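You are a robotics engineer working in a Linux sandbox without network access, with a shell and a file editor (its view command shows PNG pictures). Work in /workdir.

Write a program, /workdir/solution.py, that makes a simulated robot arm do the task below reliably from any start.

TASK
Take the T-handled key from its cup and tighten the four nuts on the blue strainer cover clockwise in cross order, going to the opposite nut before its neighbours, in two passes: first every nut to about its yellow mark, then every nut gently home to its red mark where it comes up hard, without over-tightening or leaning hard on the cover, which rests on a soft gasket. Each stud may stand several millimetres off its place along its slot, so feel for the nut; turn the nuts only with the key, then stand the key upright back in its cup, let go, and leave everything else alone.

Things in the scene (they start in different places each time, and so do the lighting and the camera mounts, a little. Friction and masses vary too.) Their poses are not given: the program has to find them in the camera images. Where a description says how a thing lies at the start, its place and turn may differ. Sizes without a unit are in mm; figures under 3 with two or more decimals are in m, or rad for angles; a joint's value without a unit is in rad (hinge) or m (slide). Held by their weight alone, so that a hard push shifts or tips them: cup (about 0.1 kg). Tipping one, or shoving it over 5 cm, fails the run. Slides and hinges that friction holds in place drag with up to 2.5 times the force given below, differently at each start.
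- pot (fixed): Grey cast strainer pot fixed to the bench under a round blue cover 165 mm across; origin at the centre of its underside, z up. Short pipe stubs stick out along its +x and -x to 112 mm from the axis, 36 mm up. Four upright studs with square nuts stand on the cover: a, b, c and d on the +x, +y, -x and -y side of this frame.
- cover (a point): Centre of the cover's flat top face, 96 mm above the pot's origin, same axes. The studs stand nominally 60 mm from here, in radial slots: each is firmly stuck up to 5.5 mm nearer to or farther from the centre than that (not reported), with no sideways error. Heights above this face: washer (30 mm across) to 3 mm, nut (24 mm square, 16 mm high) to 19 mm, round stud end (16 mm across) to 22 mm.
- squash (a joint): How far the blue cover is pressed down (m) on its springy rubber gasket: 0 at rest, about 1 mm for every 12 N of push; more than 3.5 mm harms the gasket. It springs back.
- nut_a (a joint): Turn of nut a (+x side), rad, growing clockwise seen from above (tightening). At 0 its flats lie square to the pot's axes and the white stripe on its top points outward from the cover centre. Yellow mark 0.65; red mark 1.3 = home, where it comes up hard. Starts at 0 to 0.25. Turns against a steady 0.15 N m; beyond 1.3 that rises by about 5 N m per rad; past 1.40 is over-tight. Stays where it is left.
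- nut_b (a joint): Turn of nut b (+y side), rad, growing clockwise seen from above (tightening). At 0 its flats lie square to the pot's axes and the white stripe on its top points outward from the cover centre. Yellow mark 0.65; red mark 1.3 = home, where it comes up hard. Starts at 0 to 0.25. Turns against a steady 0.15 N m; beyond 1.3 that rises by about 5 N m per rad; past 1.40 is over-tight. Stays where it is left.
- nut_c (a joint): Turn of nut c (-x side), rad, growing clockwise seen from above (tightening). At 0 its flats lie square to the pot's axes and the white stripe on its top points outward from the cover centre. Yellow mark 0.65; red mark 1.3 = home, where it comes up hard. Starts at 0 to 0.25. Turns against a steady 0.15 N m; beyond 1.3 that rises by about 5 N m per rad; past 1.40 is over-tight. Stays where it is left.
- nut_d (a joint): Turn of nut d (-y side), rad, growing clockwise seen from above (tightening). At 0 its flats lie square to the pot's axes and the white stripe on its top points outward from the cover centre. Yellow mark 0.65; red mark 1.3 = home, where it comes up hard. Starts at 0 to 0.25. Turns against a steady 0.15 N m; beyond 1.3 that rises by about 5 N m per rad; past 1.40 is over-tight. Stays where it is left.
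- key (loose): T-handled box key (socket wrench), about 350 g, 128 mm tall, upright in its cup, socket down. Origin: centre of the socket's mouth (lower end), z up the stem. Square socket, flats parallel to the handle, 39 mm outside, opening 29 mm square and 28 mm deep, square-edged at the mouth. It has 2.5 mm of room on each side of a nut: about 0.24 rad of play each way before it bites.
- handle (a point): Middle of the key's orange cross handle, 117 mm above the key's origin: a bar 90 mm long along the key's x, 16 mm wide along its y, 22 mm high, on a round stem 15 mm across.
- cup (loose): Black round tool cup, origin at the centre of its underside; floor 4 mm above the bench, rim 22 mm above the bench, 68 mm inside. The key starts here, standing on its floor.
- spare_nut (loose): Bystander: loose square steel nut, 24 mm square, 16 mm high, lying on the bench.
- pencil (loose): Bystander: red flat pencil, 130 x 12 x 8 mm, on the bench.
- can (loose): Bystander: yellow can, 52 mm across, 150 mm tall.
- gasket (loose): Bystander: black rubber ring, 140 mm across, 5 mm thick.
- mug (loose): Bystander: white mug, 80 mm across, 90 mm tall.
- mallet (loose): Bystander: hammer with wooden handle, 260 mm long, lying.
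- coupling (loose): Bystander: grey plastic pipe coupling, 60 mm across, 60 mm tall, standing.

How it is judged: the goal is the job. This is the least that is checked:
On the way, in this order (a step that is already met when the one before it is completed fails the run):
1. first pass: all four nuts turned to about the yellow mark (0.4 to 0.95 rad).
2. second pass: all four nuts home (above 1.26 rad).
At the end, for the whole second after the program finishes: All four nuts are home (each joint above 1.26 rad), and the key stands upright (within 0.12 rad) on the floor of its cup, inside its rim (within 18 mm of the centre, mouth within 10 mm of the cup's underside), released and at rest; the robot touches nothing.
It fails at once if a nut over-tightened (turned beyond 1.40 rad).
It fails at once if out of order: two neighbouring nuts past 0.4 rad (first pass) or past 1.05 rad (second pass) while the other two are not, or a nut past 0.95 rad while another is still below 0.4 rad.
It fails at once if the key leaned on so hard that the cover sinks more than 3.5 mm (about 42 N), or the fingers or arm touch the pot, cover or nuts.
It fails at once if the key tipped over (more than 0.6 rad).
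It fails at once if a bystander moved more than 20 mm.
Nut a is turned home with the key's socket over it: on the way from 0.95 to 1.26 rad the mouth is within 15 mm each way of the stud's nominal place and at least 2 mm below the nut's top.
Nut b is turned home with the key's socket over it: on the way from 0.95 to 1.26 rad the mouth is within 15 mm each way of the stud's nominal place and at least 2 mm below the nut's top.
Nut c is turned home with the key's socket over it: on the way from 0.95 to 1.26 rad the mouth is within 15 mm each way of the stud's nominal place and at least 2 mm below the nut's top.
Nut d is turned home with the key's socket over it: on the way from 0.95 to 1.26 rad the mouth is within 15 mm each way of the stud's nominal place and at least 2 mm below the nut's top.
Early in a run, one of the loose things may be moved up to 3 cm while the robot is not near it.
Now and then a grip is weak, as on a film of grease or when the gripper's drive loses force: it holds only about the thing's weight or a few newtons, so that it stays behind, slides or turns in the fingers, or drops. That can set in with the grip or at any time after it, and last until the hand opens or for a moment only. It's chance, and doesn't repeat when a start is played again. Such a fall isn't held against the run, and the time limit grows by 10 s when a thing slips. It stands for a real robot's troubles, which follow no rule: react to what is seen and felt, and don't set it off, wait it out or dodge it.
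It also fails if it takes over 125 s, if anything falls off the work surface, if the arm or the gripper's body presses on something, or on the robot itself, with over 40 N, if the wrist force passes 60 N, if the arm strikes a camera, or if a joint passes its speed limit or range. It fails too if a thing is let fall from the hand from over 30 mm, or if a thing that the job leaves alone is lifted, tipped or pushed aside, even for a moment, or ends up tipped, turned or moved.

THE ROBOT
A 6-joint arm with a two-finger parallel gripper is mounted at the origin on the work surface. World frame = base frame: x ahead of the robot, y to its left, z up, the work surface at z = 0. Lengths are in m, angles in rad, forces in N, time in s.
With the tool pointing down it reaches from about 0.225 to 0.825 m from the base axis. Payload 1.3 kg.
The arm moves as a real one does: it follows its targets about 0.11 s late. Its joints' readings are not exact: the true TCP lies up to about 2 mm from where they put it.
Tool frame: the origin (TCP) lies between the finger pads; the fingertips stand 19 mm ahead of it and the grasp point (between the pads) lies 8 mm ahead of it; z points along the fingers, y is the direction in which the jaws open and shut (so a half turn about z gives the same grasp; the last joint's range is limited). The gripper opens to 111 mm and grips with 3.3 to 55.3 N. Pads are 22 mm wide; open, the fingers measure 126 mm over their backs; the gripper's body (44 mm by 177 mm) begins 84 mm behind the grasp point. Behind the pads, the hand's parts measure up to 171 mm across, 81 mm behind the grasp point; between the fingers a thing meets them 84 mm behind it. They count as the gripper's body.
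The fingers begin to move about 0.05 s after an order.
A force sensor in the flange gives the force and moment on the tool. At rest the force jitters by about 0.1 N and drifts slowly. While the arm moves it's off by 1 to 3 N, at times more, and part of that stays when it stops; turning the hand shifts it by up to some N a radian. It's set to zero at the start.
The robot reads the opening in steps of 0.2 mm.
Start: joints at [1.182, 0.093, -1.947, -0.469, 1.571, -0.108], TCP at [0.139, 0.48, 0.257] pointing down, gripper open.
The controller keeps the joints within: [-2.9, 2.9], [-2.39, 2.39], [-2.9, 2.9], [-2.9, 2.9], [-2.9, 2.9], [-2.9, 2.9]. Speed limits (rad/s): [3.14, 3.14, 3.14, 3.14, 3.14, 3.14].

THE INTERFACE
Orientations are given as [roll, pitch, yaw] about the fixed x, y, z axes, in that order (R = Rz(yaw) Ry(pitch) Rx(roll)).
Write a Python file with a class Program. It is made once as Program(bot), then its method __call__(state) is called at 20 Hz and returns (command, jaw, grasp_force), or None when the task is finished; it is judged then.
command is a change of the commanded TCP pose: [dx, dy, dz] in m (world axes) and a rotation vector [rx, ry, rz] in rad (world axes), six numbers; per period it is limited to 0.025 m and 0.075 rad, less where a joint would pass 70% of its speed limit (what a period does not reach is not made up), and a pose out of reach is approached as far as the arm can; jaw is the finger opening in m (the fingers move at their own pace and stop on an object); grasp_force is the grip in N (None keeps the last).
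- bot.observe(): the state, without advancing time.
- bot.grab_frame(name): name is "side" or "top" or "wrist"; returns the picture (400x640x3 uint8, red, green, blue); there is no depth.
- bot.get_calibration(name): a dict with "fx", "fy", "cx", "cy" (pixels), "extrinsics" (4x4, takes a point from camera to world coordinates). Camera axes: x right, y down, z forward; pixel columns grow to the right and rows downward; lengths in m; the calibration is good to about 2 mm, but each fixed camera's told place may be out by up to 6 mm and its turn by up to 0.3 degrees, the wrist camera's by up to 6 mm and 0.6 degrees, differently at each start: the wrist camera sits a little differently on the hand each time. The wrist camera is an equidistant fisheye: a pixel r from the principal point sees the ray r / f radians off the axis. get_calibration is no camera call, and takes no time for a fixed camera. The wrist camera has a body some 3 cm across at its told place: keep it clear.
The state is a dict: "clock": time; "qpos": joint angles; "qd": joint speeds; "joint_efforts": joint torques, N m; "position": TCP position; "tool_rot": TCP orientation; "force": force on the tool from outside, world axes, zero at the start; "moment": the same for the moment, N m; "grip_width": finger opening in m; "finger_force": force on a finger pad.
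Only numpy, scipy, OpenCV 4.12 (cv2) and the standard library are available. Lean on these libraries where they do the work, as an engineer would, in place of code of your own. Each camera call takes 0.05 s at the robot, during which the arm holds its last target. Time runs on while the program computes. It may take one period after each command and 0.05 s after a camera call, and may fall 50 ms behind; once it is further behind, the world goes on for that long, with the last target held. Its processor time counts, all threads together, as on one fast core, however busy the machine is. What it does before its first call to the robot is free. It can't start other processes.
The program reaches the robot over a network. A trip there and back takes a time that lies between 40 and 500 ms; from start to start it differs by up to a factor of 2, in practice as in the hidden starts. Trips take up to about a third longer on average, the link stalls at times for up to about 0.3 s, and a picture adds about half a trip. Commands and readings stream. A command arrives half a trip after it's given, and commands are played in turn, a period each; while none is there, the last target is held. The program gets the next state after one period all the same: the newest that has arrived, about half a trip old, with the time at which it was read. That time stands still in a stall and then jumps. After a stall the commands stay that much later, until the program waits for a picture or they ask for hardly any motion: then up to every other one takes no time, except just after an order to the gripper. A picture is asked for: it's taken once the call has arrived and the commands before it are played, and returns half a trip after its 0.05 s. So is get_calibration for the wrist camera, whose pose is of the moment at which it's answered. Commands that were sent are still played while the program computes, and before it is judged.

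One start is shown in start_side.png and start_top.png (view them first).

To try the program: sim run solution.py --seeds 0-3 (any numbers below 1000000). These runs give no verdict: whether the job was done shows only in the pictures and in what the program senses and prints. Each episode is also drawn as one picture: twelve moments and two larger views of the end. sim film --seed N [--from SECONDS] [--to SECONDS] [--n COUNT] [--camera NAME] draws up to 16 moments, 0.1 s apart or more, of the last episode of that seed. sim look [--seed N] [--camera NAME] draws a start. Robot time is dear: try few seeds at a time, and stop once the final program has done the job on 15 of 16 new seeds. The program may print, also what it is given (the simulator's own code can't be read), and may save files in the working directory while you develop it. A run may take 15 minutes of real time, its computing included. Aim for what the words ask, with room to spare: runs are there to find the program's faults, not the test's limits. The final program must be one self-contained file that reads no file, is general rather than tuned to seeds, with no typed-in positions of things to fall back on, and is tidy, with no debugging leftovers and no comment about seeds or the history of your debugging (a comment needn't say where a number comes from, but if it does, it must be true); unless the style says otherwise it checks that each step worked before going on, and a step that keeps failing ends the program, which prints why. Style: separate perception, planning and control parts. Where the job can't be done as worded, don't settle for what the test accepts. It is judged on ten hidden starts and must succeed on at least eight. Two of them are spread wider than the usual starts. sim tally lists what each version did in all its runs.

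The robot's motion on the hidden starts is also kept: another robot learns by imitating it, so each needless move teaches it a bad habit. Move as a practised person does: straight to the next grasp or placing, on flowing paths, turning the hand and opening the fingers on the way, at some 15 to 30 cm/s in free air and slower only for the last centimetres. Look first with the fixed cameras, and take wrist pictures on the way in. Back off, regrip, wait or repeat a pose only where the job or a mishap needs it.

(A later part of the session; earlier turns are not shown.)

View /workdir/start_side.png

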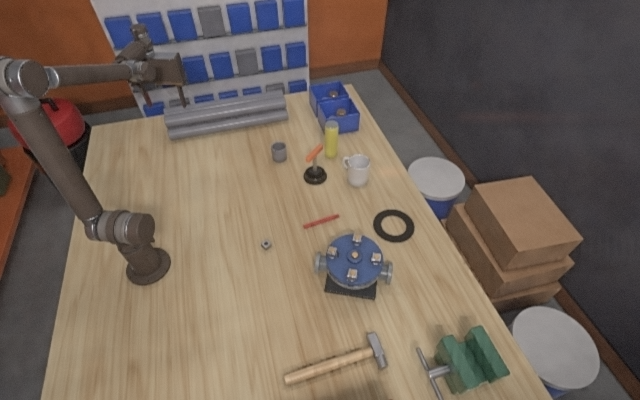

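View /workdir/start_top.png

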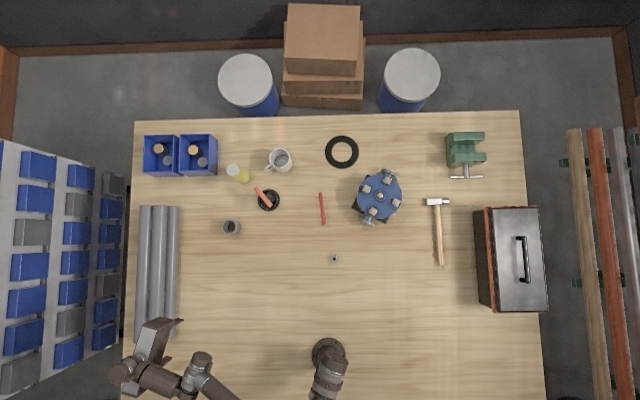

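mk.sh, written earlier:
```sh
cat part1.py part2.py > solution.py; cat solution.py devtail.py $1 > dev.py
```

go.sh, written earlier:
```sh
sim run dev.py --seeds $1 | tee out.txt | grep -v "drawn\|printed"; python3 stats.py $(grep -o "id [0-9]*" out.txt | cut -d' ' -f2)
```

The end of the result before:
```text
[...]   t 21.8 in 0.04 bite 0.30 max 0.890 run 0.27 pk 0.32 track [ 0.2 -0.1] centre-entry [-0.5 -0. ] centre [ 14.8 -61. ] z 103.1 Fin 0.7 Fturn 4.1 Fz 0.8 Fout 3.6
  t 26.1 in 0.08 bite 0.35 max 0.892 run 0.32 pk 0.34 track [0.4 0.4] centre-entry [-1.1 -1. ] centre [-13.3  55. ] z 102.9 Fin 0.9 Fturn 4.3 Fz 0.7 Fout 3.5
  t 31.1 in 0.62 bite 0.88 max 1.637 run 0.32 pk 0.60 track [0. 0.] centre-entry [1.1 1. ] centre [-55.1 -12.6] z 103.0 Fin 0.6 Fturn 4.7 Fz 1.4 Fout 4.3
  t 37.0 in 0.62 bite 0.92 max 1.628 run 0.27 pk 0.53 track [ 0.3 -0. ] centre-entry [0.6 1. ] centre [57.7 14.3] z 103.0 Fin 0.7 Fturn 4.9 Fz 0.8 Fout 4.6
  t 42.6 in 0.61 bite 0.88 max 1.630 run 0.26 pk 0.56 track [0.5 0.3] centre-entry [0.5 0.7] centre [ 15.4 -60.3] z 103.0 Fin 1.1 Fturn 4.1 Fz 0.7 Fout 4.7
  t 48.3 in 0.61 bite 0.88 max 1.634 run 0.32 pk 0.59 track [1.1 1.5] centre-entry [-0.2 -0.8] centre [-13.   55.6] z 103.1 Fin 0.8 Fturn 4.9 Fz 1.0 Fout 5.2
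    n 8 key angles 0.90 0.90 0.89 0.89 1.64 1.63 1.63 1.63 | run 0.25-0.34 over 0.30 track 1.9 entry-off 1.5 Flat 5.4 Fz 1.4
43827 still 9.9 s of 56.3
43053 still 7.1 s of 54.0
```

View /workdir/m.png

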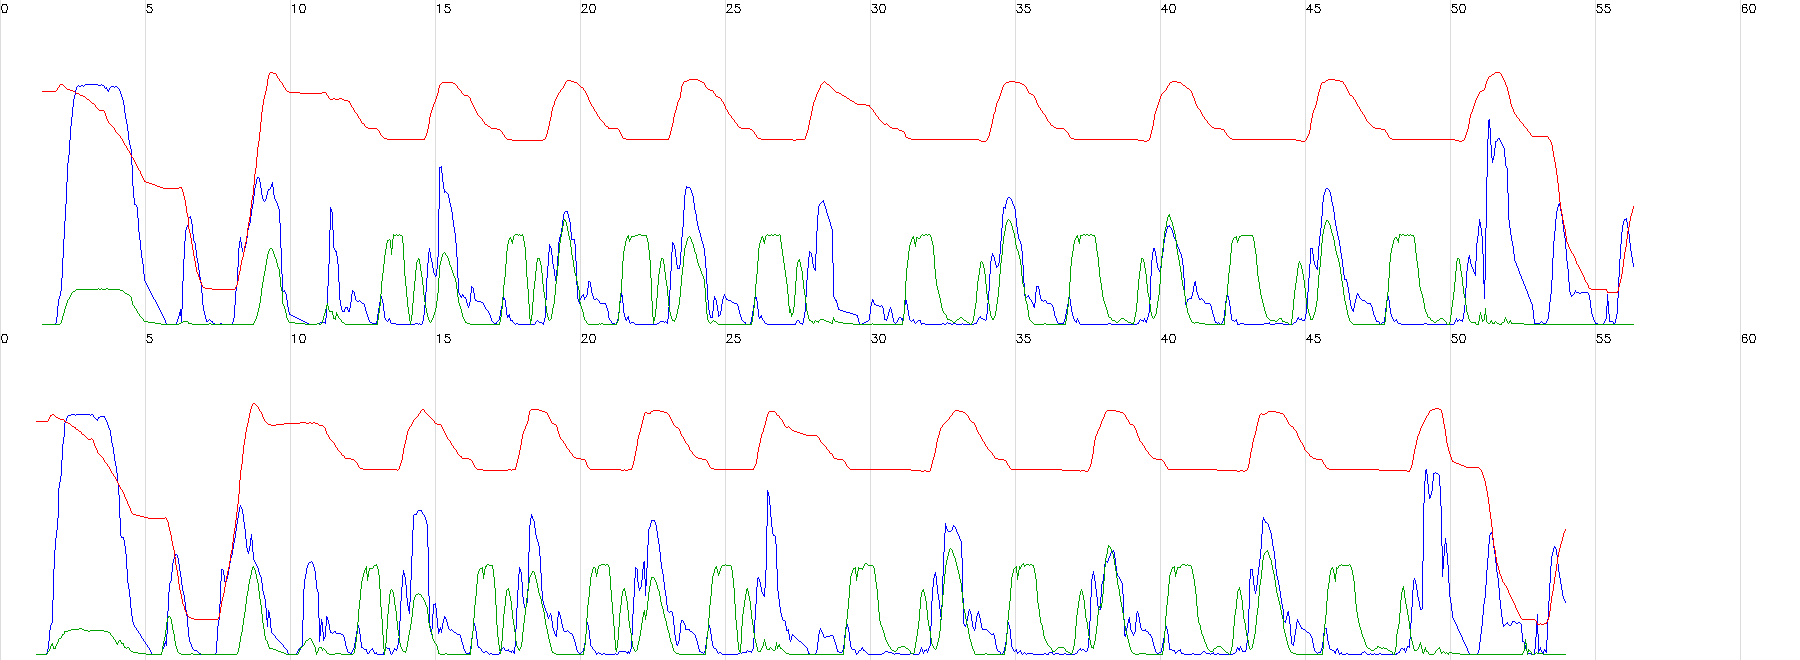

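```bash
cd /workdir; cat > t5.py <<'E'
# each cover picture on its own vs. centres felt under load
import pickle,glob,sys
from solution import *
np.set_printoptions(precision=1,suppress=True,linewidth=200)
for f in sorted(glob.glob('data/r_*')):
    log,pics,cal,lens,told=pickle.load(open(f,'rb'))
    if len(pics)!=7: continue
    x=pics[1][4][0]; sc=Scene(told,x[12:14],x[15]); sc.leave_key(x[20:23],0)
    def B(p): sc.begin(Picture(p[1],lens,True),hand_pose(p[2]),p[2]['grip_width'])
    B(pics[1]); sc.calibrate_on_hand(); B(pics[2]); sc.see_standing_key(x[20:23],.05,.001,.003); sc.see_cup(sc.key[:3,3],10)
    sc.take_key(hand_pose(next(l[1] for l in log if l[1]['finger_force']>30)))
    x0,c0=sc.x.copy(),sc.covariance.copy(); est=[]
    for p in pics[3:5]:
        sc.x,sc.covariance=x0.copy(),c0.copy(); B(p); sc.see_cover(True); est.append(sc.x[12:14].copy())
        if len(est)==1: studs=np.array([sc.stud(n)[:2] for n in range(4)])
    M=np.array([l[3] for l in log]); a=np.array([l[4] for l in log])-M[:,3]; Mz=np.array([l[1]['moment'][2] for l in log]); ok=(M[:,2]<.106)&np.array([l[1]['finger_force']>30 for l in log])
    out=[]
    for lo,hi,pas in ((.6,.8,0),(1.0,1.2,1),(1.45,1.6,1)):
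        e=[]
        for s in studs:
            m=ok&(a>lo)&(a<hi)&(np.linalg.norm(M[:,:2]-s,axis=1)<.008)&(np.gradient(a)>0)&((np.arange(len(a))>np.argmax([l[0].startswith('with_key/second') for l in log]))==pas); e.append(M[m,:2].mean(0)-s)
        out.append(np.mean(e,0)*1e3)
    p=pics[3]; l=[l for l in log if l[1]['clock']<p[2]['clock']][-1]; yaw=yaw_of(hand_pose(p[2]))
    print(f,'yaw %.1f'%yaw,'pic2-pic1',(est[1]-est[0])*1e3,'felt-pic1',*out,'rest',(apply(hand_pose(p[2]),-.12*UP)-l[2][:3])*1e3)
E
python3 t5.py; python3 show.py 43053 8.8 11 2 | cut -c1-110
```

```text
data/r_41987.pkl yaw 0.1 pic2-pic1 [-1.1 -1. ] felt-pic1 [-0.6 -0.4] [-0.5  0. ] [-0.1  0.2] rest [ 1.  -0.6  1.5]
data/r_42072.pkl yaw 0.2 pic2-pic1 [1.3 0.1] felt-pic1 [ 1.8 -0.5] [ 2.1 -0.7] [ 2.  -0.8] rest [-0.1 -0.   0.6]
data/r_43053.pkl yaw 1.4 pic2-pic1 [-1.1 -0.8] felt-pic1 [ 0.1 -2.1] [-0.2 -2. ] [-0.3 -1.9] rest [-0.9 -1.2  0.3]
data/r_43827.pkl yaw 1.0 pic2-pic1 [-1.  1.] felt-pic1 [-0.4 -0.7] [-0.5 -0.5] [-0.4 -0.1] rest [0.6 0.9 1.1]
data/r_44964.pkl yaw 1.9 pic2-pic1 [-0.4  0.9] felt-pic1 [ 0.7 -1.6] [ 0.5 -1.4] [ 0.2 -1.2] rest [0.8 1.4 1.9]
8.81 t_cover/view_nut/glide cmd [542.5 -27.8 135.6] 0.123 meas [521.1 -43.9 146.8] -0.057 F [-1.2  1.3 -4.4] M
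8.91 t_cover/view_nut/glide cmd [542.7 -27.7 134.2] 0.125 meas [527.7 -34.9 144.8] 0.017 F [ 0.  -0.2 -4.2] M 
9.00 t_cover/view_nut/glide cmd [542.7 -27.7 134. ] 0.125 meas [531.6 -27.  141.3] 0.066 F [-0.7  0.1 -4.2] M 
9.11 ook_at_cover/look/hold cmd [542.7 -27.7 134. ] 0.125 meas [535.  -21.1 136.9] 0.098 F [-0.3  0.3 -4.6] M 
9.21 ook_at_cover/look/hold cmd [542.7 -27.7 134. ] 0.125 meas [538.1 -19.3 134.4] 0.112 F [ 1.2  1.3 -4.5] M 
9.31 ook_at_cover/look/hold cmd [542.7 -27.7 134. ] 0.125 meas [539.1 -26.5 133.1] 0.120 F [ 0.1  0.6 -4. ] M 
9.91 s/seat/move_over/glide cmd [543.2 -27.3 133.9] 0.132 meas [543.  -28.9 133.9] 0.132 F [-0.   0.4 -3.7] M 
10.03 s/seat/move_over/glide cmd [543.2 -23.6 133.9] 0.138 meas [543.  -28.8 133.9] 0.131 F [-0.4  0.4 -3.8] M
10.12 s/seat/move_over/glide cmd [543.1 -15.1 133.9] 0.152 meas [543.1 -28.9 133.9] 0.131 F [-0.1  0.5 -3.9] M
10.22 s/seat/move_over/glide cmd [543.   -3.6 133.7] 0.171 meas [543.1 -28.9 133.9] 0.131 F [ 0.   0.5 -4. ] M
10.32 s/seat/move_over/glide cmd [542.9   7.2 133.5] 0.189 meas [543.7 -28.9 134.2] 0.133 F [ 0.4 -0.2 -4.2] M
10.43 s/seat/move_over/glide cmd [542.9  15.2 133.2] 0.202 meas [543.9 -29.  134.6] 0.141 F [-0.4 -1.7 -4.3] M
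10.52 s/seat/move_over/glide cmd [542.8  20.3 132.6] 0.211 meas [544.  -21.1 134.4] 0.151 F [-0.4 -0.8 -3.9] M
10.62 s/seat/move_over/glide cmd [542.8  22.5 131.1] 0.214 meas [544.  -10.1 134.2] 0.165 F [ 0.8  0.3 -4.8] M
10.72 s/seat/move_over/glide cmd [542.8  23.  128.7] 0.215 meas [544.2   2.9 134.2] 0.182 F [ 0.2 -0.1 -4.6] M
10.82 /first_pass/seat/lower cmd [542.8  23.  126.4] 0.215 meas [544.3  15.1 134.3] 0.195 F [-0.3 -0.1 -4.1] M
10.93 /first_pass/seat/lower cmd [542.8  23.  123.9] 0.215 meas [543.9  24.  133.9] 0.198 F [ 0.8 -0.8 -4.2] M
```

```bash
cd /workdir; python3 - <<'E'
from ed import Ed
rep=Ed('part2.py')
rep("ACCELERATION, TURN_RATE = 0.6, 1.1                # m/s^2, rad/s","ACCELERATION, BRAKING = 0.6, 0.3                  # m/s^2; corners count as braking\nTURN_RATE = 1.1                                   # rad/s")
rep("np.sqrt(ACCELERATION / (bend + 1e-9))","np.sqrt(BRAKING / (bend + 1e-9))")
rep("speed[i + 1] ** 2 + ACCELERATION * length","speed[i + 1] ** 2 + 2 * BRAKING * length")
rep("def lower(self, aim, surface_z, speed, lead, touch):","def lower(self, aim, surface_z, speed, lead):")
rep("np.median(rest) > touch:","np.median(rest) > TOUCH:")
rep("GRIP_FORCE = 55.0\n","GRIP_FORCE, TOUCH = 55.0, 4.0                     # N\n")
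rep("if z < surface_z - 0.0025:","if z < surface_z - 0.6 * lead:")
rep("SLOW, lead=0.0035, touch=2.5)","SLOW, lead=0.004)")
rep("FEEL, lead=0.005, touch=4.5)","FEEL, lead=0.0065)")
rep("if torque > 0.07:","if torque > 0.06:")
rep('''        yield from self.look(0.3)
        self.check_key_in_hand()
        seen = self.scene.see_cover(first)
''','''        yield from self.look(0.5 if first else 0.3)
        self.check_key_in_hand()
        felt = {nut: self.axis(nut) for nut in self.yellow}
        seen = self.scene.see_cover(first)
        for nut, axis in felt.items():
            self.nudge[nut] = (axis - self.scene.stud(nut))[:2]
''')
rep('''            mouth = arm.measured()[:3]
            yield from arm.brake()
            nut = self.nut_in(arm.place)
''','''            mouth, nut = arm.measured()[:3], self.nut_in(arm.place)
            yield from arm.brake()
''')
rep('''                self.nudge[nut], self.doubt = 0.0, 0.12
                yield from self.view_nut(nut, max(HOP_Z, touch_z + 0.02))
                turns = yield from self.look_at_cover()
                scene.nut_turn[nut] = turns.get(nut, scene.nut_turn[nut])
''','''                yield from self.look_again(nut, max(HOP_Z, touch_z + 0.02))
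''')
rep('''    def move_over(''','''    def look_again(self, nut, height):
        """After a mishap at a nut, go by the camera alone for its place and turn and for the key in the hand."""
        yield from self.view_nut(nut, height)
        self.doubt = 0.12
        turns = yield from self.look_at_cover()
        self.nudge[nut] = 0.0
        self.scene.nut_turn[nut] = turns.get(nut, self.scene.nut_turn[nut])

    def move_over(''')
rep.between("    def first_pass","    def check_first_pass",'''    def turn_to_yellow(self, nut):
        for _ in range(3):
            if self.scene.nut_turn[nut] > YELLOW - 0.15:
                return
            yield from self.seat(nut)
            torque = yield from self.arm.turn_to(partial(self.axis, nut, SEATED_Z), self.key_yaw(YELLOW + LAG))
            if torque is not None:
                self.running[nut] = torque
                return
            yield from self.look_again(nut, HOP_Z)
        raise Failure("a nut does not turn with the key")

    def first_pass(self):
        for nut in self.order:
            if nut not in self.yellow:
                if self.yellow:                   # part of what was felt is common to all nuts
                    self.nudge[nut] = 0.6 * self.nudge[list(self.yellow)].mean(0)
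                yield from self.turn_to_yellow(nut)
                self.yellow.add(nut)

''')
rep('''            yield from self.with_key(step)
''','''            yield from self.with_key(step)
        print("done: all four nuts came up hard, and the key stands in its cup")
''')
E
cat > inj2.py <<'E'
def inject(s,st,r,n):
    """dev only: key left behind in the cup, on a nut, and a brief slide in the fingers"""
    if r is None: return r
    d=s.__dict__.setdefault('inj',{'open':0,'done':set()}); tag='/'.join(n); z=s.arm.place[2]
    def once(k,c):
        if c and k not in d['done']: d['done'].add(k); print('inject',k,'%.1f'%st['clock']); return True
    # a greasy grip shows nothing in the readings until the key is out: mimic by a slack jaw and masked readings
    if once('cup','view_nut' in tag): d['open']=12
    if once('nut',len(s.yellow)==2 and 'move_over' in tag and z>.105): d['open']=14
    if once('slide',len(s.home)==1 and 'move_over' in tag and z>.104): d['open']=4
    if once('last',len(s.home)==4 and z>.105): d['open']=14
    if d['open']>0: d['open']-=1; return (r[0],.0175,r[2])
    return r
_call=Program.__call__
def _masked(s,st):
    if s.watching and st['grip_width']>.012: st=dict(st,grip_width=.0158,finger_force=55.)
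    return _call(s,st)
Program.__call__=_masked
E
sh mk.sh inj2.py; sh go.sh 7; python3 stats.py -v $(grep -o "id [0-9]*" out.txt | cut -d' ' -f2)
```

```text
seed 7: ran (103.72 s, 0.57 s of it while the program computed)
  peaks (forces smoothed over 0.04 s; joint_speed as a share of its limit): {'wrist_N': 15.77, 'joint_speed': 0.39}
    inject cup 5.6
    SLIP t=6.6 w=6.5 f=0.0 [0.455 0.267 0.048 0.408] with_key/inspect_cover/view_nut/glide
    refind [-0.1, 0.0, -3.2, 0.0, 0.0, 0.0] [-0.1, 0.0, -3.1, -1.3, -16.3, 0.3]
    inject nut 21.8
    SLIP t=22.9 w=11.1 f=0.0 [ 0.685 -0.118  0.135 -0.684] with_key/first_pass/turn_to_yellow/seat/move_over/glide
    refind [0.1, 0.0, -3.4, 0.0, 0.0, 0.0] [-0.3, 0.3, -2.1, -0.4, -52.6, -0.4]
    BLOCKED t=31.9 [ 0.6242 -0.167   0.1138 -0.2984] [-0.27  0.96] aim [ 0.621  -0.1667  0.1208 -0.3016]
    refind [-0.3, 0.3, -1.8, -0.5, -54.8, -0.0] [0.1, 0.4, -0.7, -0.6, -70.8, -0.1]
    BLOCKED t=39.6 [ 0.6224 -0.1669  0.1151 -0.3118] [0.59 0.81] aim [ 0.6203 -0.1658  0.1221 -0.3121]
    BLOCKED t=42.3 [ 0.6276 -0.1644  0.1146 -0.3112] [-0.98  0.2 ] aim [ 0.6247 -0.1637  0.1216 -0.3121]
    BLOCKED t=49.1 [ 0.6302 -0.0481  0.1149 -0.171 ] [ 0.99 -0.11] aim [ 0.6281 -0.0481  0.1219 -0.1721]
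    refind [0.1, 0.4, -0.5, -0.5, -72.2, -0.1] [0.1, 0.4, -0.5, -0.5, -72.2, -0.1]
    BLOCKED t=56.2 [ 0.6296 -0.048   0.1147 -0.1717] [-0.36  0.93] aim [ 0.6269 -0.0477  0.1217 -0.1726]
    BLOCKED t=63.9 [ 0.561  -0.108   0.1146 -0.6665] [0.35 0.94] aim [ 0.5589 -0.1073  0.1216 -0.6674]
    inject slide 67.8
    refind [0.1, 0.4, -0.6, -4.3, -69.7, 0.4] [1.5, 0.3, -12.5, -4.3, -96.0, 1.0]
    inject last 89.4
    SLIP t=90.5 w=11.1 f=0.0 [ 0.629 -0.05   0.133 -1.447] with_key/put_key_back/glide
    refind [-0.3, 0.0, -3.1, 0.0, 0.0, 0.0] [-0.3, 0.0, -3.1, 0.0, 0.0, 0.0]
    done: all four nuts came up hard, and the key stands in its cup
    id 41897 t 101.7583 0:0.13/0.12 1:0.12/0.12 2:-/0.12 3:0.25/0.12 0:0.62/0.61 1:0.13/0.12 0:0.61/0.61 1:0.15/0.12 2:-/0.61 3:0.26/0.25 0:0.61/0.61 1:-/0.12 2:0.60/0.61 3:0.62/0.62 0:0.62/0.61 1:0.62/0.62 3:0.63/0.62 0:-/0.61 2:-/1.34 3:0.62/0.62 | rest err 1.3/3 0.9/1 1.1/2 1.5/1 2.1/5 0.1/0 0.1/1 1.8/4 1.0/4 0.6/1 0.3/0 0.4/1
1 run
41897 T 101.8 pics 14 trip~0.23 cupshift [-0.9 -3.9] potshift [-0.4  3.5]
    n 18 key angles 0.89 0.89 0.69 0.24 0.24 0.26 0.25 0.90 0.11 0.11 0.11 0.90 0.62 1.62 1.63 1.63 1.63 1.45 | run 0.00-0.27 over 0.23 track 2.1 entry-off nan Flat 6.1 Fz 11.4
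41897 T 101.8 pics 14 trip~0.23 cupshift [-0.9 -3.9] potshift [-0.4  3.5]
  t 15.9 in 0.12 bite 0.41 max 0.890 run 0.22 pk 0.23 track [0.3 0.1] centre-entry [ 0.5 -1.6] centre [-64.6   1.3] z 103.8 Fin 0.7 Fturn 2.3 Fz 2.2 Fout 1.7
  t 20.3 in 0.12 bite 0.38 max 0.892 run 0.26 pk 0.28 track [0.2 0.1] centre-entry [ 0.2 -0.9] centre [64.1 -6.1] z 103.2 Fin 0.6 Fturn 3.4 Fz 4.9 Fout 3.9
  t 27.0 in 0.69 bite 0.00 max 0.686 run 0.00 pk -0.00 track [-0.7 -1.2] centre-entry [0.8 2.2] centre [62.1  5.9] z 94.5 Fin 2.4 Fturn 2.4 Fz 1.4 Fout 2.4
  t 30.3 in 0.24 bite 0.00 max 0.244 run 0.00 pk 0.01 track [-0.3  0.7] centre-entry [nan nan] centre [nan nan] z 116.5 Fin 4.2 Fturn 0.6 Fz 10.0 Fout 1.5
  t 33.5 in 0.24 bite 0.00 max 0.244 run 0.00 pk 0.01 track [ 1.5 -0.4] centre-entry [ 0.4 -0.2] centre [  1.5 -55.2] z 113.7 Fin 7.7 Fturn 0.4 Fz 10.9 Fout 1.6
  t 38.2 in 0.25 bite 0.00 max 0.255 run 0.00 pk 0.02 track [ 0.7 -0.8] centre-entry [ 3.  -0.7] centre [  0.4 -58.8] z 114.9 Fin 10.3 Fturn 1.9 Fz 10.6 Fout 0.4
  t 41.1 in 0.25 bite 0.00 max 0.254 run 0.00 pk 0.01 track [ 1.3 -0.4] centre-entry [ 0.4 -0.1] centre [  2.9 -55.7] z 114.6 Fin 9.9 Fturn 0.4 Fz 11.1 Fout 1.7
  t 43.4 in 0.25 bite 0.52 max 0.902 run 0.19 pk 0.21 track [-0.   0.2] centre-entry [ 1.2 -1.1] centre [  1.2 -56. ] z 101.9 Fin 0.8 Fturn 2.3 Fz 5.0 Fout 1.3
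  t 47.7 in 0.11 bite 0.00 max 0.114 run 0.00 pk 0.03 track [0.4 0.2] centre-entry [ 3.6 -0.2] centre [ 8.5 60.5] z 114.8 Fin 10.8 Fturn 2.1 Fz 11.2 Fout 0.2
  t 51.2 in 0.11 bite 0.00 max 0.115 run 0.00 pk 0.01 track [-2.1  0. ] centre-entry [nan nan] centre [nan nan] z 116.0 Fin 9.6 Fturn 0.9 Fz -7.9 Fout 0.0
  t 54.8 in 0.11 bite 0.00 max 0.115 run 0.00 pk 0.01 track [ 0.5 -0.2] centre-entry [ 0.2 -0. ] centre [ 4.1 60.7] z 115.3 Fin 9.5 Fturn 0.7 Fz 10.9 Fout 2.3
  t 57.8 in 0.11 bite 0.39 max 0.903 run 0.21 pk 0.24 track [0.8 0.1] centre-entry [ 2. -3.] centre [ 7.4 61.3] z 102.2 Fin 1.0 Fturn 3.3 Fz 5.8 Fout 1.8
  t 62.6 in 0.61 bite 0.00 max 0.617 run 0.00 pk 0.04 track [-0.2 -0.2] centre-entry [ 4.2 -0.9] centre [-60.7   0.2] z 114.3 Fin 9.8 Fturn 2.2 Fz 11.4 Fout 0.6
  t 65.2 in 0.61 bite 0.89 max 1.617 run 0.25 pk 0.42 track [ 1.4 -0. ] centre-entry [-2.7 -3. ] centre [-62.5   1.3] z 100.8 Fin 0.9 Fturn 5.3 Fz 5.9 Fout 4.4
  t 75.5 in 0.61 bite 0.89 max 1.629 run 0.27 pk 0.50 track [1.8 0.8] centre-entry [ 0.5 -4.9] centre [65.5 -7.7] z 100.5 Fin 1.8 Fturn 3.6 Fz 6.9 Fout 2.4
  t 80.8 in 0.62 bite 0.90 max 1.628 run 0.26 pk 0.49 track [ 0.1 -0.4] centre-entry [-2.2 -3.7] centre [ -0.7 -60.3] z 100.5 Fin 0.7 Fturn 6.0 Fz 6.0 Fout 3.1
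  t 86.5 in 0.62 bite 0.90 max 1.632 run 0.26 pk 0.49 track [0.2 0.2] centre-entry [-2.1 -4.3] centre [ 5.6 57.1] z 101.3 Fin 0.5 Fturn 6.0 Fz 6.6 Fout 3.4
  t 94.5 in 1.44 bite 0.00 max 1.445 run 0.00 pk 0.02 track [-0.6 -0.6] centre-entry [ 0.1 -0. ] centre [ 6.2 60.4] z 94.7 Fin 3.9 Fturn 3.3 Fz 2.2 Fout 6.1
    n 18 key angles 0.89 0.89 0.69 0.24 0.24 0.26 0.25 0.90 0.11 0.11 0.11 0.90 0.62 1.62 1.63 1.63 1.63 1.45 | run 0.00-0.27 over 0.23 track 2.1 entry-off nan Flat 6.1 Fz 11.4
/workdir/stats.py:16: RuntimeWarning: Mean of empty slice.
  c=M[mid,:2].mean(0); tq=f[:k-a+1,5]; run=np.median(tq[tq>.07]) if (tq>.07).any() else 0
numpy/_core/_methods.py:136: RuntimeWarning: invalid value encountered in divide
  ret = um.true_divide(
/workdir/stats.py:16: RuntimeWarning: Mean of empty slice.
  c=M[mid,:2].mean(0); tq=f[:k-a+1,5]; run=np.median(tq[tq>.07]) if (tq>.07).any() else 0
numpy/_core/_methods.py:136: RuntimeWarning: invalid value encountered in divide
  ret = um.true_divide(
```

```bash
cd /workdir; python3 show.py 41897 | head -14 | cut -c1-8,20-75,120-230; python3 -c "
import pickle,cv2,numpy as np
pics=pickle.load(open('data/r_41897.pkl','rb'))[1]
cv2.imwrite('m.png',np.hstack([cv2.resize((255*(pics[k][1][130:370,290:380,::-1]/255)**.7).astype(np.uint8),None,fx=3.3,fy=3.3,interpolation=cv2.INTER_CUBIC) for k in (4,5,6,7,10,11)]))"; python3 show.py 41897 21.8 23.2 2;python3 show.py 41897 26 28.5 2
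```

View /workdir/m.png

```text
1.0 y/tamnt [1.  0.  0.1 7.9 0.5 3.1] jit [0. 0. 0.] pot [ 624.   0. ] key [457.  259.  121.    0.    0.  523.6] cup [0. 0.] 0.12 0.12 0.12 0.12
3.9 y/tamnt [ 1.  -0.2 -0.2  6.7  0.5  3.1] jit [-0.  -0.   0.4]0.     0.     0. ] key [456.9 267.6 120.8   0.1  -0.1 407.7] cup [458.2 268.7] 0.12 0.12 0.12 0.12
8.4 y/tamnt [ 1.  -0.2 -0.2  6.7  0.5  3.1] jit [ 0.  0. -0.] po    0.     0. ] key [457.6 267.9 121.    0.3  -1.6 409.9] cup [458.2 268.7] 0.12 0.12 0.12 0.12
14.1 r/t mnt [ 1.7 -0.1 -0.1  7.5 -3.   3.4] jit [ 0. -0.  0.] p4    5.5   -2.8] key [ -0.    0.1  -3.2  -1.4 -16.6   0.2] cup [458.1 269.2] 0.13 0.12 0.12 0.25
25.0 y/t mnt [ 1.7 -0.1 -0.1  7.5 -3.1  3.4] jit [0. 0. 0.] pot   5.5   -2.8] key [ 685.5 -103.6  211.5  -11.3    7.3 -744.9] cup [458.1 269.2] 0.61 0.12 0.61 0.25
29.5 r/t mnt [ 1.9  0.1  0.2  8.5 -3.6  3.2] jit [ 0.1 -0.5 -0.1 1.4    5.5   -2.8] key [ -0.3   0.3  -1.8  -0.5 -54.8  -0. ] cup [458.2 269.3] 0.61 0.12 0.61 0.25
36.5 r/t mnt [ 2.   0.   0.2  7.7 -4.1  3.3] jit [ 0.   0.3 -0.1 1.4    5.5   -3. ] key [  0.1   0.4  -0.5  -0.5 -72.2  -0.1] cup [458.  269.2] 0.61 0.12 0.61 0.26
53.2 r/t mnt [ 2.1 -0.   0.2  7.5 -5.2  2.9] jit [0.2 0.5 0.2] p4    5.4   -3. ] key [  0.1   0.4  -0.5  -4.  -71.4   0.2] cup [457.9 269.4] 0.61 0.12 0.61 0.62
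61.9 r/t mnt [ 2.2 -0.   0.2  7.4 -5.6  2.6] jit [-0.4  0.6  0.8 1.4    5.4   -3. ] key [  0.1   0.4  -0.6  -4.3 -69.7   0.4] cup [457.8 269.4] 0.61 0.62 0.61 0.62
73.4 r/t mnt [ 2.1  0.2  0.2  8.6 -5.5  1.8] jit [ 0.9 -1.5 -0.  1.3    5.4   -3. ] key [  1.4   0.3 -13.   -4.3 -84.7   1.9] cup [458.  269.6] 0.61 0.62 1.34 0.62
92.8 y/t mnt [ 2.1  0.1  0.2  8.6 -5.5  1.8] jit [0. 0. 0.] pot   5.4   -3. ] key [  630.3   -47.8   211.8    -4.1    -4.1 -1499.3] cup [458.  269.6] 1.35 1.35 1.34 1.35
98.3 k/t mnt [ 2.1  0.2  0.2  8.7 -5.5  1.8] jit [-0.  0. -0.] p3    5.4   -3. ] key [-0.3  0.  -3.1  0.   0.   0. ] cup [457.3 264.8] 1.35 1.35 1.34 1.35
102.2 k/e mnt [ 2.1  0.2  0.2  8.7 -5.5  1.8] jit [-0. -0.  0.] .3    5.4   -3. ] key [  459.7   265.4   120.5     0.4     0.4 -1426.3] cup [457.3 264.8] 1.35 1.35 1.34 1.35
0.0 withkey/find_key/glide; 3.3 with_key/fetch_key/find_key/lookh_key/fetch_key/hold_until; 5.6 with_key/inspect_cover/view_nut/glide; 6.6 with_key/let_go/let_go/brake; 6.8 wi
21.82 w/seat/move_over/glide cmd [ 687.5 -114.   105.4] 0.741 meas [ 687.7 -114.7  103.2] 0.879 F [-3.7 -4.4 -1.2] M -0.18 0.44 0.226 w 15.8 55
21.93 w/seat/move_over/glide cmd [ 687.5 -114.   107.1] 0.691 meas [ 687.7 -114.6  103.2] 0.892 F [-3.8 -4.5 -1.5] M -0.32 0.50 0.211 w 15.8 55
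22.02 w/seat/move_over/glide cmd [ 687.5 -114.   109.6] 0.667 meas [ 687.7 -114.5  103.1] 0.874 F [-4.1 -4.3 -1.7] M -0.34 0.46 0.025 w 15.8 55
22.12 w/seat/move_over/glide cmd [ 687.5 -114.   114. ] 0.661 meas [ 687.5 -114.1  102.1] 0.823 F [-2.4 -4.9 -5.3] M -0.34 0.05 -0.062 w 15.8 55
22.23 w/seat/move_over/glide cmd [ 687.5 -114.   120.2] 0.661 meas [ 690.3 -112.3  105.4] 0.758 F [-2.5 -3.9  1. ] M -0.07 0.02 -0.044 w 15.8 55
22.32 w/seat/move_over/glide cmd [ 687.2 -114.3  125.9] 0.659 meas [ 690.4 -107.7  103.9] 0.710 F [-2.4 -3.9  0. ] M -0.08 0.11 -0.058 w 15.8 55
22.43 w/seat/move_over/glide cmd [ 685.6 -115.6  130.1] 0.649 meas [ 691.1 -105.7  104.9] 0.681 F [-1.3 -4.  -0.9] M -0.11 0.02 -0.059 w 15.8 55
22.52 w/seat/move_over/glide cmd [ 681.3 -119.   133.4] 0.622 meas [ 690.2 -106.2  107.2] 0.665 F [-1.8 -3.5 -1. ] M -0.09 0.03 -0.041 w 15.8 55
22.62 w/seat/move_over/glide cmd [ 673.2 -125.4  136. ] 0.572 meas [ 690.1 -107.7  114.8] 0.662 F [-1.7 -3.5 -0.4] M -0.04 0.02 -0.024 w 15.8 55
22.73 w/seat/move_over/glide cmd [ 662.2 -134.3  137.5] 0.503 meas [ 689.9 -110.1  123.5] 0.659 F [-1.3 -3.3 -0.2] M -0.04 -0.00 -0.061 w 15.8 55
22.82 w/seat/move_over/glide cmd [ 650.6 -143.5  137.9] 0.431 meas [ 687.6 -114.2  129.3] 0.650 F [-2.  -3.5  0.8] M -0.09 0.04 -0.047 w 15.8 55
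22.93 ey/let_go/let_go/brake cmd [ 642.2 -150.2  137.8] 0.379 meas [ 685.2 -118.1  134.8] 0.626 F [-1.6 -3.  -0.5] M -0.05 0.01 -0.043 w 11.1 0
23.02 ey/let_go/let_go/brake cmd [ 639.2 -152.6  137.8] 0.360 meas [ 680.6 -124.2  140.9] 0.586 F [-1.6 -3.9 -0.3] M -0.09 -0.00 -0.033 w 1.8 0
23.12 t_go/open_fingers/hold cmd [ 638.5 -153.3  258. ] 0.356 meas [ 668.  -132.3  261.8] 0.524 F [-1.8 -2.9 -0.8] M -0.09 0.03 -0.043 w 0.4 0
26.04 th_key/fetch_key/glide cmd [ 685.5 -103.6  227.9] 0.687 meas [ 687.3 -106.7  267.3] 0.662 F [-2.  -3.7  0.1] M -0.09 0.04 -0.054 w 45.0 0
26.13 th_key/fetch_key/glide cmd [ 685.5 -103.6  220.7] 0.687 meas [ 687.6 -104.9  261. ] 0.679 F [-1.8 -4.3  0.1] M -0.08 0.05 -0.059 w 45.0 0
26.23 th_key/fetch_key/glide cmd [ 685.5 -103.6  216.5] 0.687 meas [ 687.  -103.4  250.6] 0.685 F [-2.6 -3.9 -0.1] M -0.08 0.04 -0.058 w 45.0 0
26.34 th_key/fetch_key/glide cmd [ 685.5 -103.6  214.8] 0.687 meas [ 686.3 -102.6  237.8] 0.685 F [-2.5 -2.8  1.1] M -0.08 0.06 -0.059 w 45.0 0
26.43 th_key/fetch_key/glide cmd [ 685.5 -103.6  214.5] 0.687 meas [ 685.8 -102.6  228. ] 0.685 F [-1.9 -3.5  0.4] M -0.08 0.04 -0.047 w 45.0 0
26.54 y/fetch_key/hold_until cmd [ 685.5 -103.6  214.5] 0.687 meas [ 685.6 -102.5  220.3] 0.685 F [-1.6 -4.  -0.3] M -0.07 0.05 -0.050 w 45.0 0
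26.64 y/fetch_key/hold_until cmd [ 685.5 -103.6  214.5] 0.687 meas [ 685.6 -102.6  216.5] 0.685 F [-1.8 -4.3  0.5] M -0.11 0.04 -0.056 w 45.0 0
26.74 y/fetch_key/hold_until cmd [ 685.5 -103.6  214.5] 0.687 meas [ 685.7 -102.6  215.1] 0.685 F [-2.  -3.6  0.1] M -0.09 0.03 -0.033 w 45.0 0
26.82 y/fetch_key/hold_until cmd [ 685.5 -103.6  214.5] 0.687 meas [ 685.7 -102.6  214.9] 0.685 F [-1.9 -3.4 -0.1] M -0.08 0.05 -0.058 w 42.4 0
26.94 y/fetch_key/hold_until cmd [ 685.5 -103.6  214.5] 0.687 meas [ 685.7 -102.6  214.9] 0.685 F [-2.  -3.6 -0.2] M -0.09 0.05 -0.041 w 26.5 0
27.04 w/seat/move_over/glide cmd [ 685.6 -103.6   94.3] 0.687 meas [ 684.9 -104.8   94.5] 0.686 F [-4.3 -3.4  0.3] M 0.03 0.52 -0.066 w 15.8 55
27.13 w/seat/move_over/glide cmd [ 685.5 -103.7   96.2] 0.686 meas [ 685.  -104.6   94.4] 0.685 F [-3.6 -3.4  1. ] M -0.04 0.53 -0.066 w 15.8 55
27.23 w/seat/move_over/glide cmd [ 685.  -104.1  102.1] 0.683 meas [ 685.  -104.5   94.4] 0.684 F [-3.2 -3.6  1.1] M -0.07 0.49 -0.065 w 15.8 55
27.34 w/seat/move_over/glide cmd [ 683.5 -105.6  111.2] 0.673 meas [ 685.  -104.6   94.4] 0.684 F [-3.5 -3.1  0.9] M 0.03 0.52 -0.071 w 15.8 55
27.44 w/seat/move_over/glide cmd [ 680.6 -108.5  120.3] 0.653 meas [ 685.  -104.5   94.4] 0.684 F [-3.5 -3.4  0.9] M -0.03 0.51 -0.074 w 15.8 55
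27.53 w/seat/move_over/glide cmd [ 676.3 -112.8  127.6] 0.624 meas [ 685.2 -104.4   94.4] 0.683 F [-4.1 -3.5  1. ] M -0.09 0.64 -0.090 w 15.8 55
27.63 w/seat/move_over/glide cmd [ 670.2 -118.7  132.9] 0.582 meas [ 685.  -104.5   94.7] 0.680 F [-2.4 -3.3 -2.1] M -0.08 0.33 -0.067 w 15.8 55
27.73 w/seat/move_over/glide cmd [ 662.1 -126.7  136.3] 0.527 meas [ 681.9 -104.8   99.4] 0.659 F [-0.6 -3.7 -6.2] M -0.21 -0.40 -0.065 w 15.8 55
27.82 w/seat/move_over/glide cmd [ 652.5 -136.2  137.7] 0.461 meas [ 681.  -105.3  112. ] 0.646 F [-1.  -3.5 -3.7] M -0.09 -0.03 -0.033 w 15.8 55
27.93 w/seat/move_over/glide cmd [ 642.8 -145.7  137.8] 0.395 meas [ 677.5 -109.5  124.1] 0.613 F [-1.2 -3.9 -4.8] M -0.00 0.05 -0.052 w 15.8 55
28.04 w/seat/move_over/glide cmd [ 634.7 -153.7  137.4] 0.340 meas [ 673.4 -117.3  133. ] 0.567 F [-1.2 -3.  -4. ] M -0.06 -0.03 -0.050 w 15.8 55
28.14 w/seat/move_over/glide cmd [ 628.4 -159.9  136.8] 0.298 meas [ 666.  -125.6  138.4] 0.511 F [-1.7 -3.5 -4.5] M -0.04 -0.01 -0.032 w 15.8 55
28.24 w/seat/move_over/glide cmd [ 624.1 -164.2  135.9] 0.268 meas [ 654.  -134.9  138. ] 0.446 F [-2.1 -2.4 -4.5] M -0.07 0.10 -0.037 w 15.8 55
28.33 w/seat/move_over/glide cmd [ 621.7 -166.6  134.7] 0.251 meas [ 644.9 -144.2  137.7] 0.389 F [-0.9 -3.6 -3.8] M -0.07 0.05 -0.031 w 15.8 55
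28.44 w/seat/move_over/glide cmd [ 620.8 -167.4  132. ] 0.246 meas [ 635.7 -155.5  137.8] 0.332 F [-2.  -3.4 -4.7] M -0.08 0.06 -0.042 w 15.8 55
```

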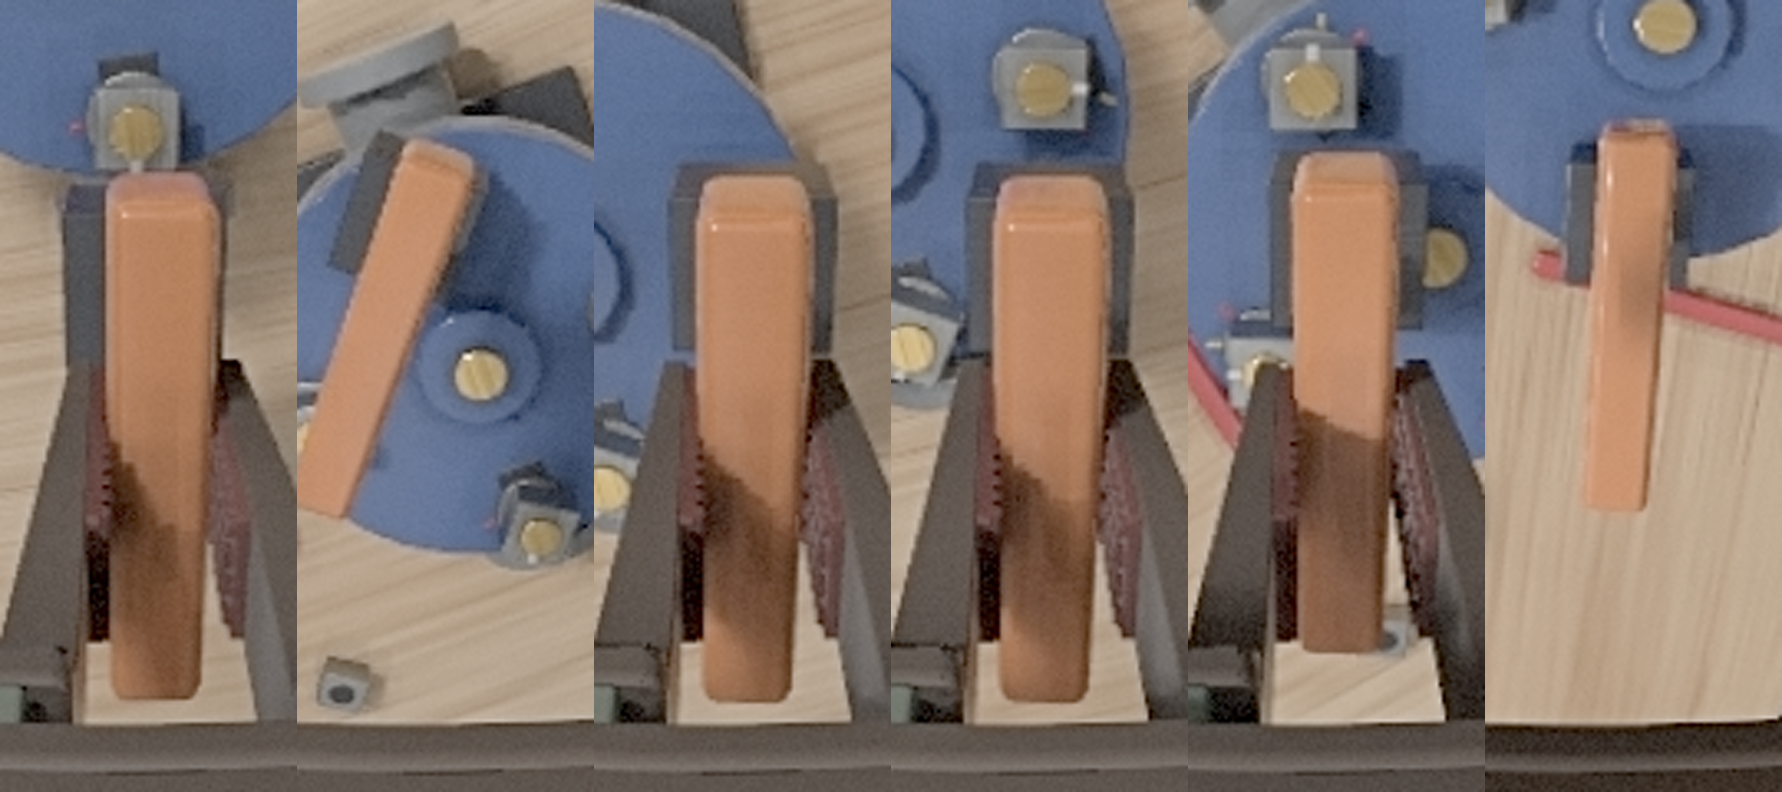

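```bash
cd /workdir; python3 - <<'E'
from ed import Ed
rep=Ed('part1.py')
rep.between("    def see_standing_key","    def see_cup",'''    def see_standing_key(self, near, reach, levels):
        """Find the standing key whose handle's middle is about at `near`; its mouth is at one of `levels`."""
        score, middle, yaw = find_handle(self.picture, self.frame("camera"), near, reach)
        if score < 0.35:
            return False
        start = [*middle, 0, 0, nearest_turn(yaw, 0.0, np.pi)]
        tilt = 0.003 if max(levels) < CUP_RIM else 0.04
        if len(levels) > 1:
            self.reset(self.KEY, start, [0.01, 0.01, 0.01, tilt, tilt, 0.1])
            self.fit(lambda rough: [self.trace_handle(rough)])
            start = self.x[self.KEY].copy()
        start[2] = min(levels, key=lambda level: abs(level + HANDLE_Z - start[2])) + HANDLE_Z
        self.reset(self.KEY, start, [0.01, 0.01, 0.001, tilt, tilt, 0.1])
        agreeing = self.fit(lambda rough: [self.trace_handle(rough)])
        self.mark_clear()
        return agreeing["key"] >= 24

    def standing_lean(self):
        """Rotation vector by which the standing key leans: around a nut, it may tip off the narrow washer."""
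        handle = self.key[:3, 3]
        offset = min((handle - self.stud(nut) for nut in range(4)), key=np.linalg.norm)
        around_nut = np.linalg.norm(offset[:2]) < 0.022 and offset[2] - HANDLE_Z < NUT_Z - 0.005
        return 0.9 * np.cross(UP, offset) / HANDLE_Z * around_nut

''')
rep('''        if slid or abs(pitches[pitch]) > 0.015:
            self.reset(self.KEY, key + [*slides[slide], 0, pitches[pitch], 0],
                       [0.0015, 0.0003, 0.002 if slid else 0.0007, 0.003, 0.01, 0.004])
            self.fit(self.trace_held_key)
            self.mark_clear()
''','''        swung = abs(pitches[pitch]) > 0.015
        self.reset(self.KEY, key + [*slides[slide], 0, pitches[pitch] * swung, 0],
                   [0.0015, 0.0003, 0.002 if slid else 0.0007, 0.015, 0.01 if swung else 0.005, 0.004])
        self.fit(partial(self.trace_held_key, search=(4, 3)))
        self.mark_clear()
''')
rep('''    def trace_held_key(self, rough):
        return [self.trace_handle(rough), self.trace("key", socket_outline(), (0, 3 * rough), 2.0, 0.8)]''','''    def trace_held_key(self, rough, search=(0, 3)):
        return [self.trace_handle(rough), self.trace("key", socket_outline(), search if rough else (0, 0), 2.0)]''')
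rep=Ed('part2.py')
rep('''        height = 0.07
        for _ in range(4):''','''        levels = [CUP_FLOOR] if near[2] < HANDLE_Z + CUP_RIM else [WASHER_Z - 0.001, NUT_Z + 0.001]
        height = 0.07
        for _ in range(4):''')
rep("height - 0.02, *((0.001, 0.003) if first else (0.01, 0.03)))","height - 0.02, levels)")
rep("handle, 0.06, 0.003, 0.01)","handle, 0.06, [CUP_FLOOR])")
rep('''        arm.jaw = 0.045
''','''        arm.steer(pose(0, apply(pose(0, -yaw * UP), -scene.standing_lean())))
        arm.jaw = 0.045
''')
rep.between('''        nut = self.nut_in(self.arm.place)
        if nut is not None:
            turn =''',"    def put_key_back",'''        nut = self.nut_in(self.arm.place)
        if nut is not None:
            turn = max(self.scene.nut_turn[nut], self.key_yaw(0.0) - yaw - LAG)
            yaw = max(yaw, self.key_yaw(turn + 0.03))
        if z < CUP_RIM:
            return [(x, y, CUP_RIM + 0.008, yaw, 0.08), (x, y, height, yaw, FAST)]
        if z < NUT_Z - 0.003:
            return [(x, y, z + 0.002, yaw, SLOW), (x, y, NUT_Z - 0.001, yaw, 0.06), (x, y, height, yaw, HOP)]
        return [(x, y, height, yaw, HOP)] if z < height - 0.002 else []

''')
rep=Ed('inj2.py')
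rep("st=dict(st,grip_width=.0158,finger_force=55.)","st=dict(st,grip_width=.0158,finger_force=55.) if s.__dict__.get('inj',{}).get('t',-9)>st['clock']-1.6 else st")
rep("d['done'].add(k);","d['done'].add(k); d['t']=st['clock'];")
E
sh mk.sh inj2.py; sh go.sh 7 2>&1 | grep -v Warn; python3 stats.py -v $(grep -o "id [0-9]*" out.txt | cut -d' ' -f2) 2>/dev/null
```

```text
seed 7: ran (78.19 s, 0.52 s of it while the program computed)
  peaks (forces smoothed over 0.04 s; joint_speed as a share of its limit): {'wrist_N': 14.13, 'joint_speed': 0.4}
    inject cup 5.7
    SLIP t=6.7 w=6.5 f=0.0 [0.455 0.267 0.048 0.408] with_key/inspect_cover/view_nut/glide
    refind [-0.0, 0.0, -3.2, 0.0, 0.0, 0.0] [0.1, 0.1, -2.9, -4.5, -22.4, 0.3]
    inject nut 21.9
    SLIP t=23.0 w=5.5 f=0.0 [ 0.684 -0.121  0.138 -0.668] with_key/first_pass/turn_to_yellow/seat/move_over/glide
    refind [-0.3, 0.0, -3.3, 0.0, 0.0, 0.0] [-0.3, 0.1, -3.0, -1.6, -3.5, -0.6]
    inject slide 42.4
    refind [-0.4, 0.1, -3.0, -0.2, -4.4, -1.2] [0.5, 0.1, -10.4, -5.2, -5.8, 0.2]
    inject last 64.2
    SLIP t=65.3 w=11.1 f=0.0 [ 0.625 -0.051  0.131 -1.436] with_key/put_key_back/glide
    refind [-1.0, 0.0, -3.2, 0.0, 0.0, 0.0] [-0.1, 0.1, -3.1, -3.8, -18.5, 0.7]
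    done: all four nuts came up hard, and the key stands in its cup
    id 41897 t 76.2583 0:0.13/0.12 1:0.12/0.12 2:-/0.12 3:0.25/0.12 0:0.62/0.61 1:0.14/0.12 0:0.62/0.61 1:0.66/0.63 3:0.62/0.62 0:-/0.61 3:0.62/0.62 | rest err 1.3/3 1.0/1 1.2/3 0.2/1 1.6/3 0.7/1 0.2/1 0.2/0 0.3/0 0.3/1
1 run
  c=M[mid,:2].mean(0); tq=f[:k-a+1,5]; run=np.median(tq[tq>.07]) if (tq>.07).any() else 0
  ret = um.true_divide(
41897 T 76.3 pics 12 trip~0.23 cupshift [-1.3 -3.4] potshift [-0.5  4.2]
    n 10 key angles 0.89 0.89 0.67 0.90 0.91 1.61 1.62 1.62 1.62 1.40 | run 0.00-0.28 over 0.27 track 0.9 entry-off nan Flat 4.9 Fz 7.7
41897 T 76.3 pics 12 trip~0.23 cupshift [-1.3 -3.4] potshift [-0.5  4.2]
  t 15.9 in 0.12 bite 0.41 max 0.888 run 0.22 pk 0.24 track [0.3 0. ] centre-entry [ 0.9 -2. ] centre [-64.1  -0. ] z 104.0 Fin 0.7 Fturn 3.1 Fz 3.1 Fout 2.0
  t 20.3 in 0.12 bite 0.41 max 0.892 run 0.28 pk 0.29 track [ 0.2 -0.1] centre-entry [ 0.6 -1. ] centre [64.7 -7.3] z 103.2 Fin 0.7 Fturn 4.9 Fz 5.8 Fout 3.3
  t 27.2 in 0.67 bite 0.00 max 0.674 run 0.00 pk -0.01 track [ 0.1 -0.2] centre-entry [nan nan] centre [nan nan] z 217.6 Fin 0.5 Fturn 0.3 Fz 2.4 Fout 1.7
  t 30.7 in 0.25 bite 0.53 max 0.896 run 0.19 pk 0.22 track [-0.  -0.1] centre-entry [-0.1  1.1] centre [ -3.  -58.6] z 102.7 Fin 0.9 Fturn 2.4 Fz 0.6 Fout 1.9
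  t 34.9 in 0.12 bite 0.40 max 0.905 run 0.21 pk 0.23 track [ 0.  -0.3] centre-entry [-0.4  0.5] centre [ 3.7 59.1] z 102.6 Fin 0.8 Fturn 3.1 Fz 2.0 Fout 2.5
  t 39.8 in 0.61 bite 0.89 max 1.613 run 0.23 pk 0.50 track [-0.2 -0.4] centre-entry [-0.6  2.3] centre [-65.    1.9] z 101.9 Fin 0.6 Fturn 4.4 Fz 4.4 Fout 3.1
  t 50.5 in 0.61 bite 0.90 max 1.624 run 0.28 pk 0.53 track [0.4 0.4] centre-entry [-0.3 -3.5] centre [63.4 -6.6] z 103.2 Fin 0.7 Fturn 4.2 Fz 2.5 Fout 3.0
  t 56.0 in 0.62 bite 0.89 max 1.616 run 0.21 pk 0.45 track [ 0.1 -0.3] centre-entry [ 0.1 -0.7] centre [ -2.8 -59.6] z 103.1 Fin 1.1 Fturn 4.6 Fz 2.2 Fout 3.5
  t 61.5 in 0.62 bite 0.92 max 1.616 run 0.21 pk 0.47 track [-0.  -0.3] centre-entry [-0.  -0.6] centre [ 3.7 58.1] z 102.9 Fin 0.7 Fturn 4.3 Fz 5.4 Fout 3.8
  t 69.3 in 1.40 bite 0.00 max 1.397 run 0.00 pk -0.01 track [-0.  -0.9] centre-entry [nan nan] centre [nan nan] z 217.4 Fin 1.2 Fturn 0.2 Fz 7.7 Fout 3.4
    n 10 key angles 0.89 0.89 0.67 0.90 0.91 1.61 1.62 1.62 1.62 1.40 | run 0.00-0.28 over 0.27 track 0.9 entry-off nan Flat 4.9 Fz 7.7
```

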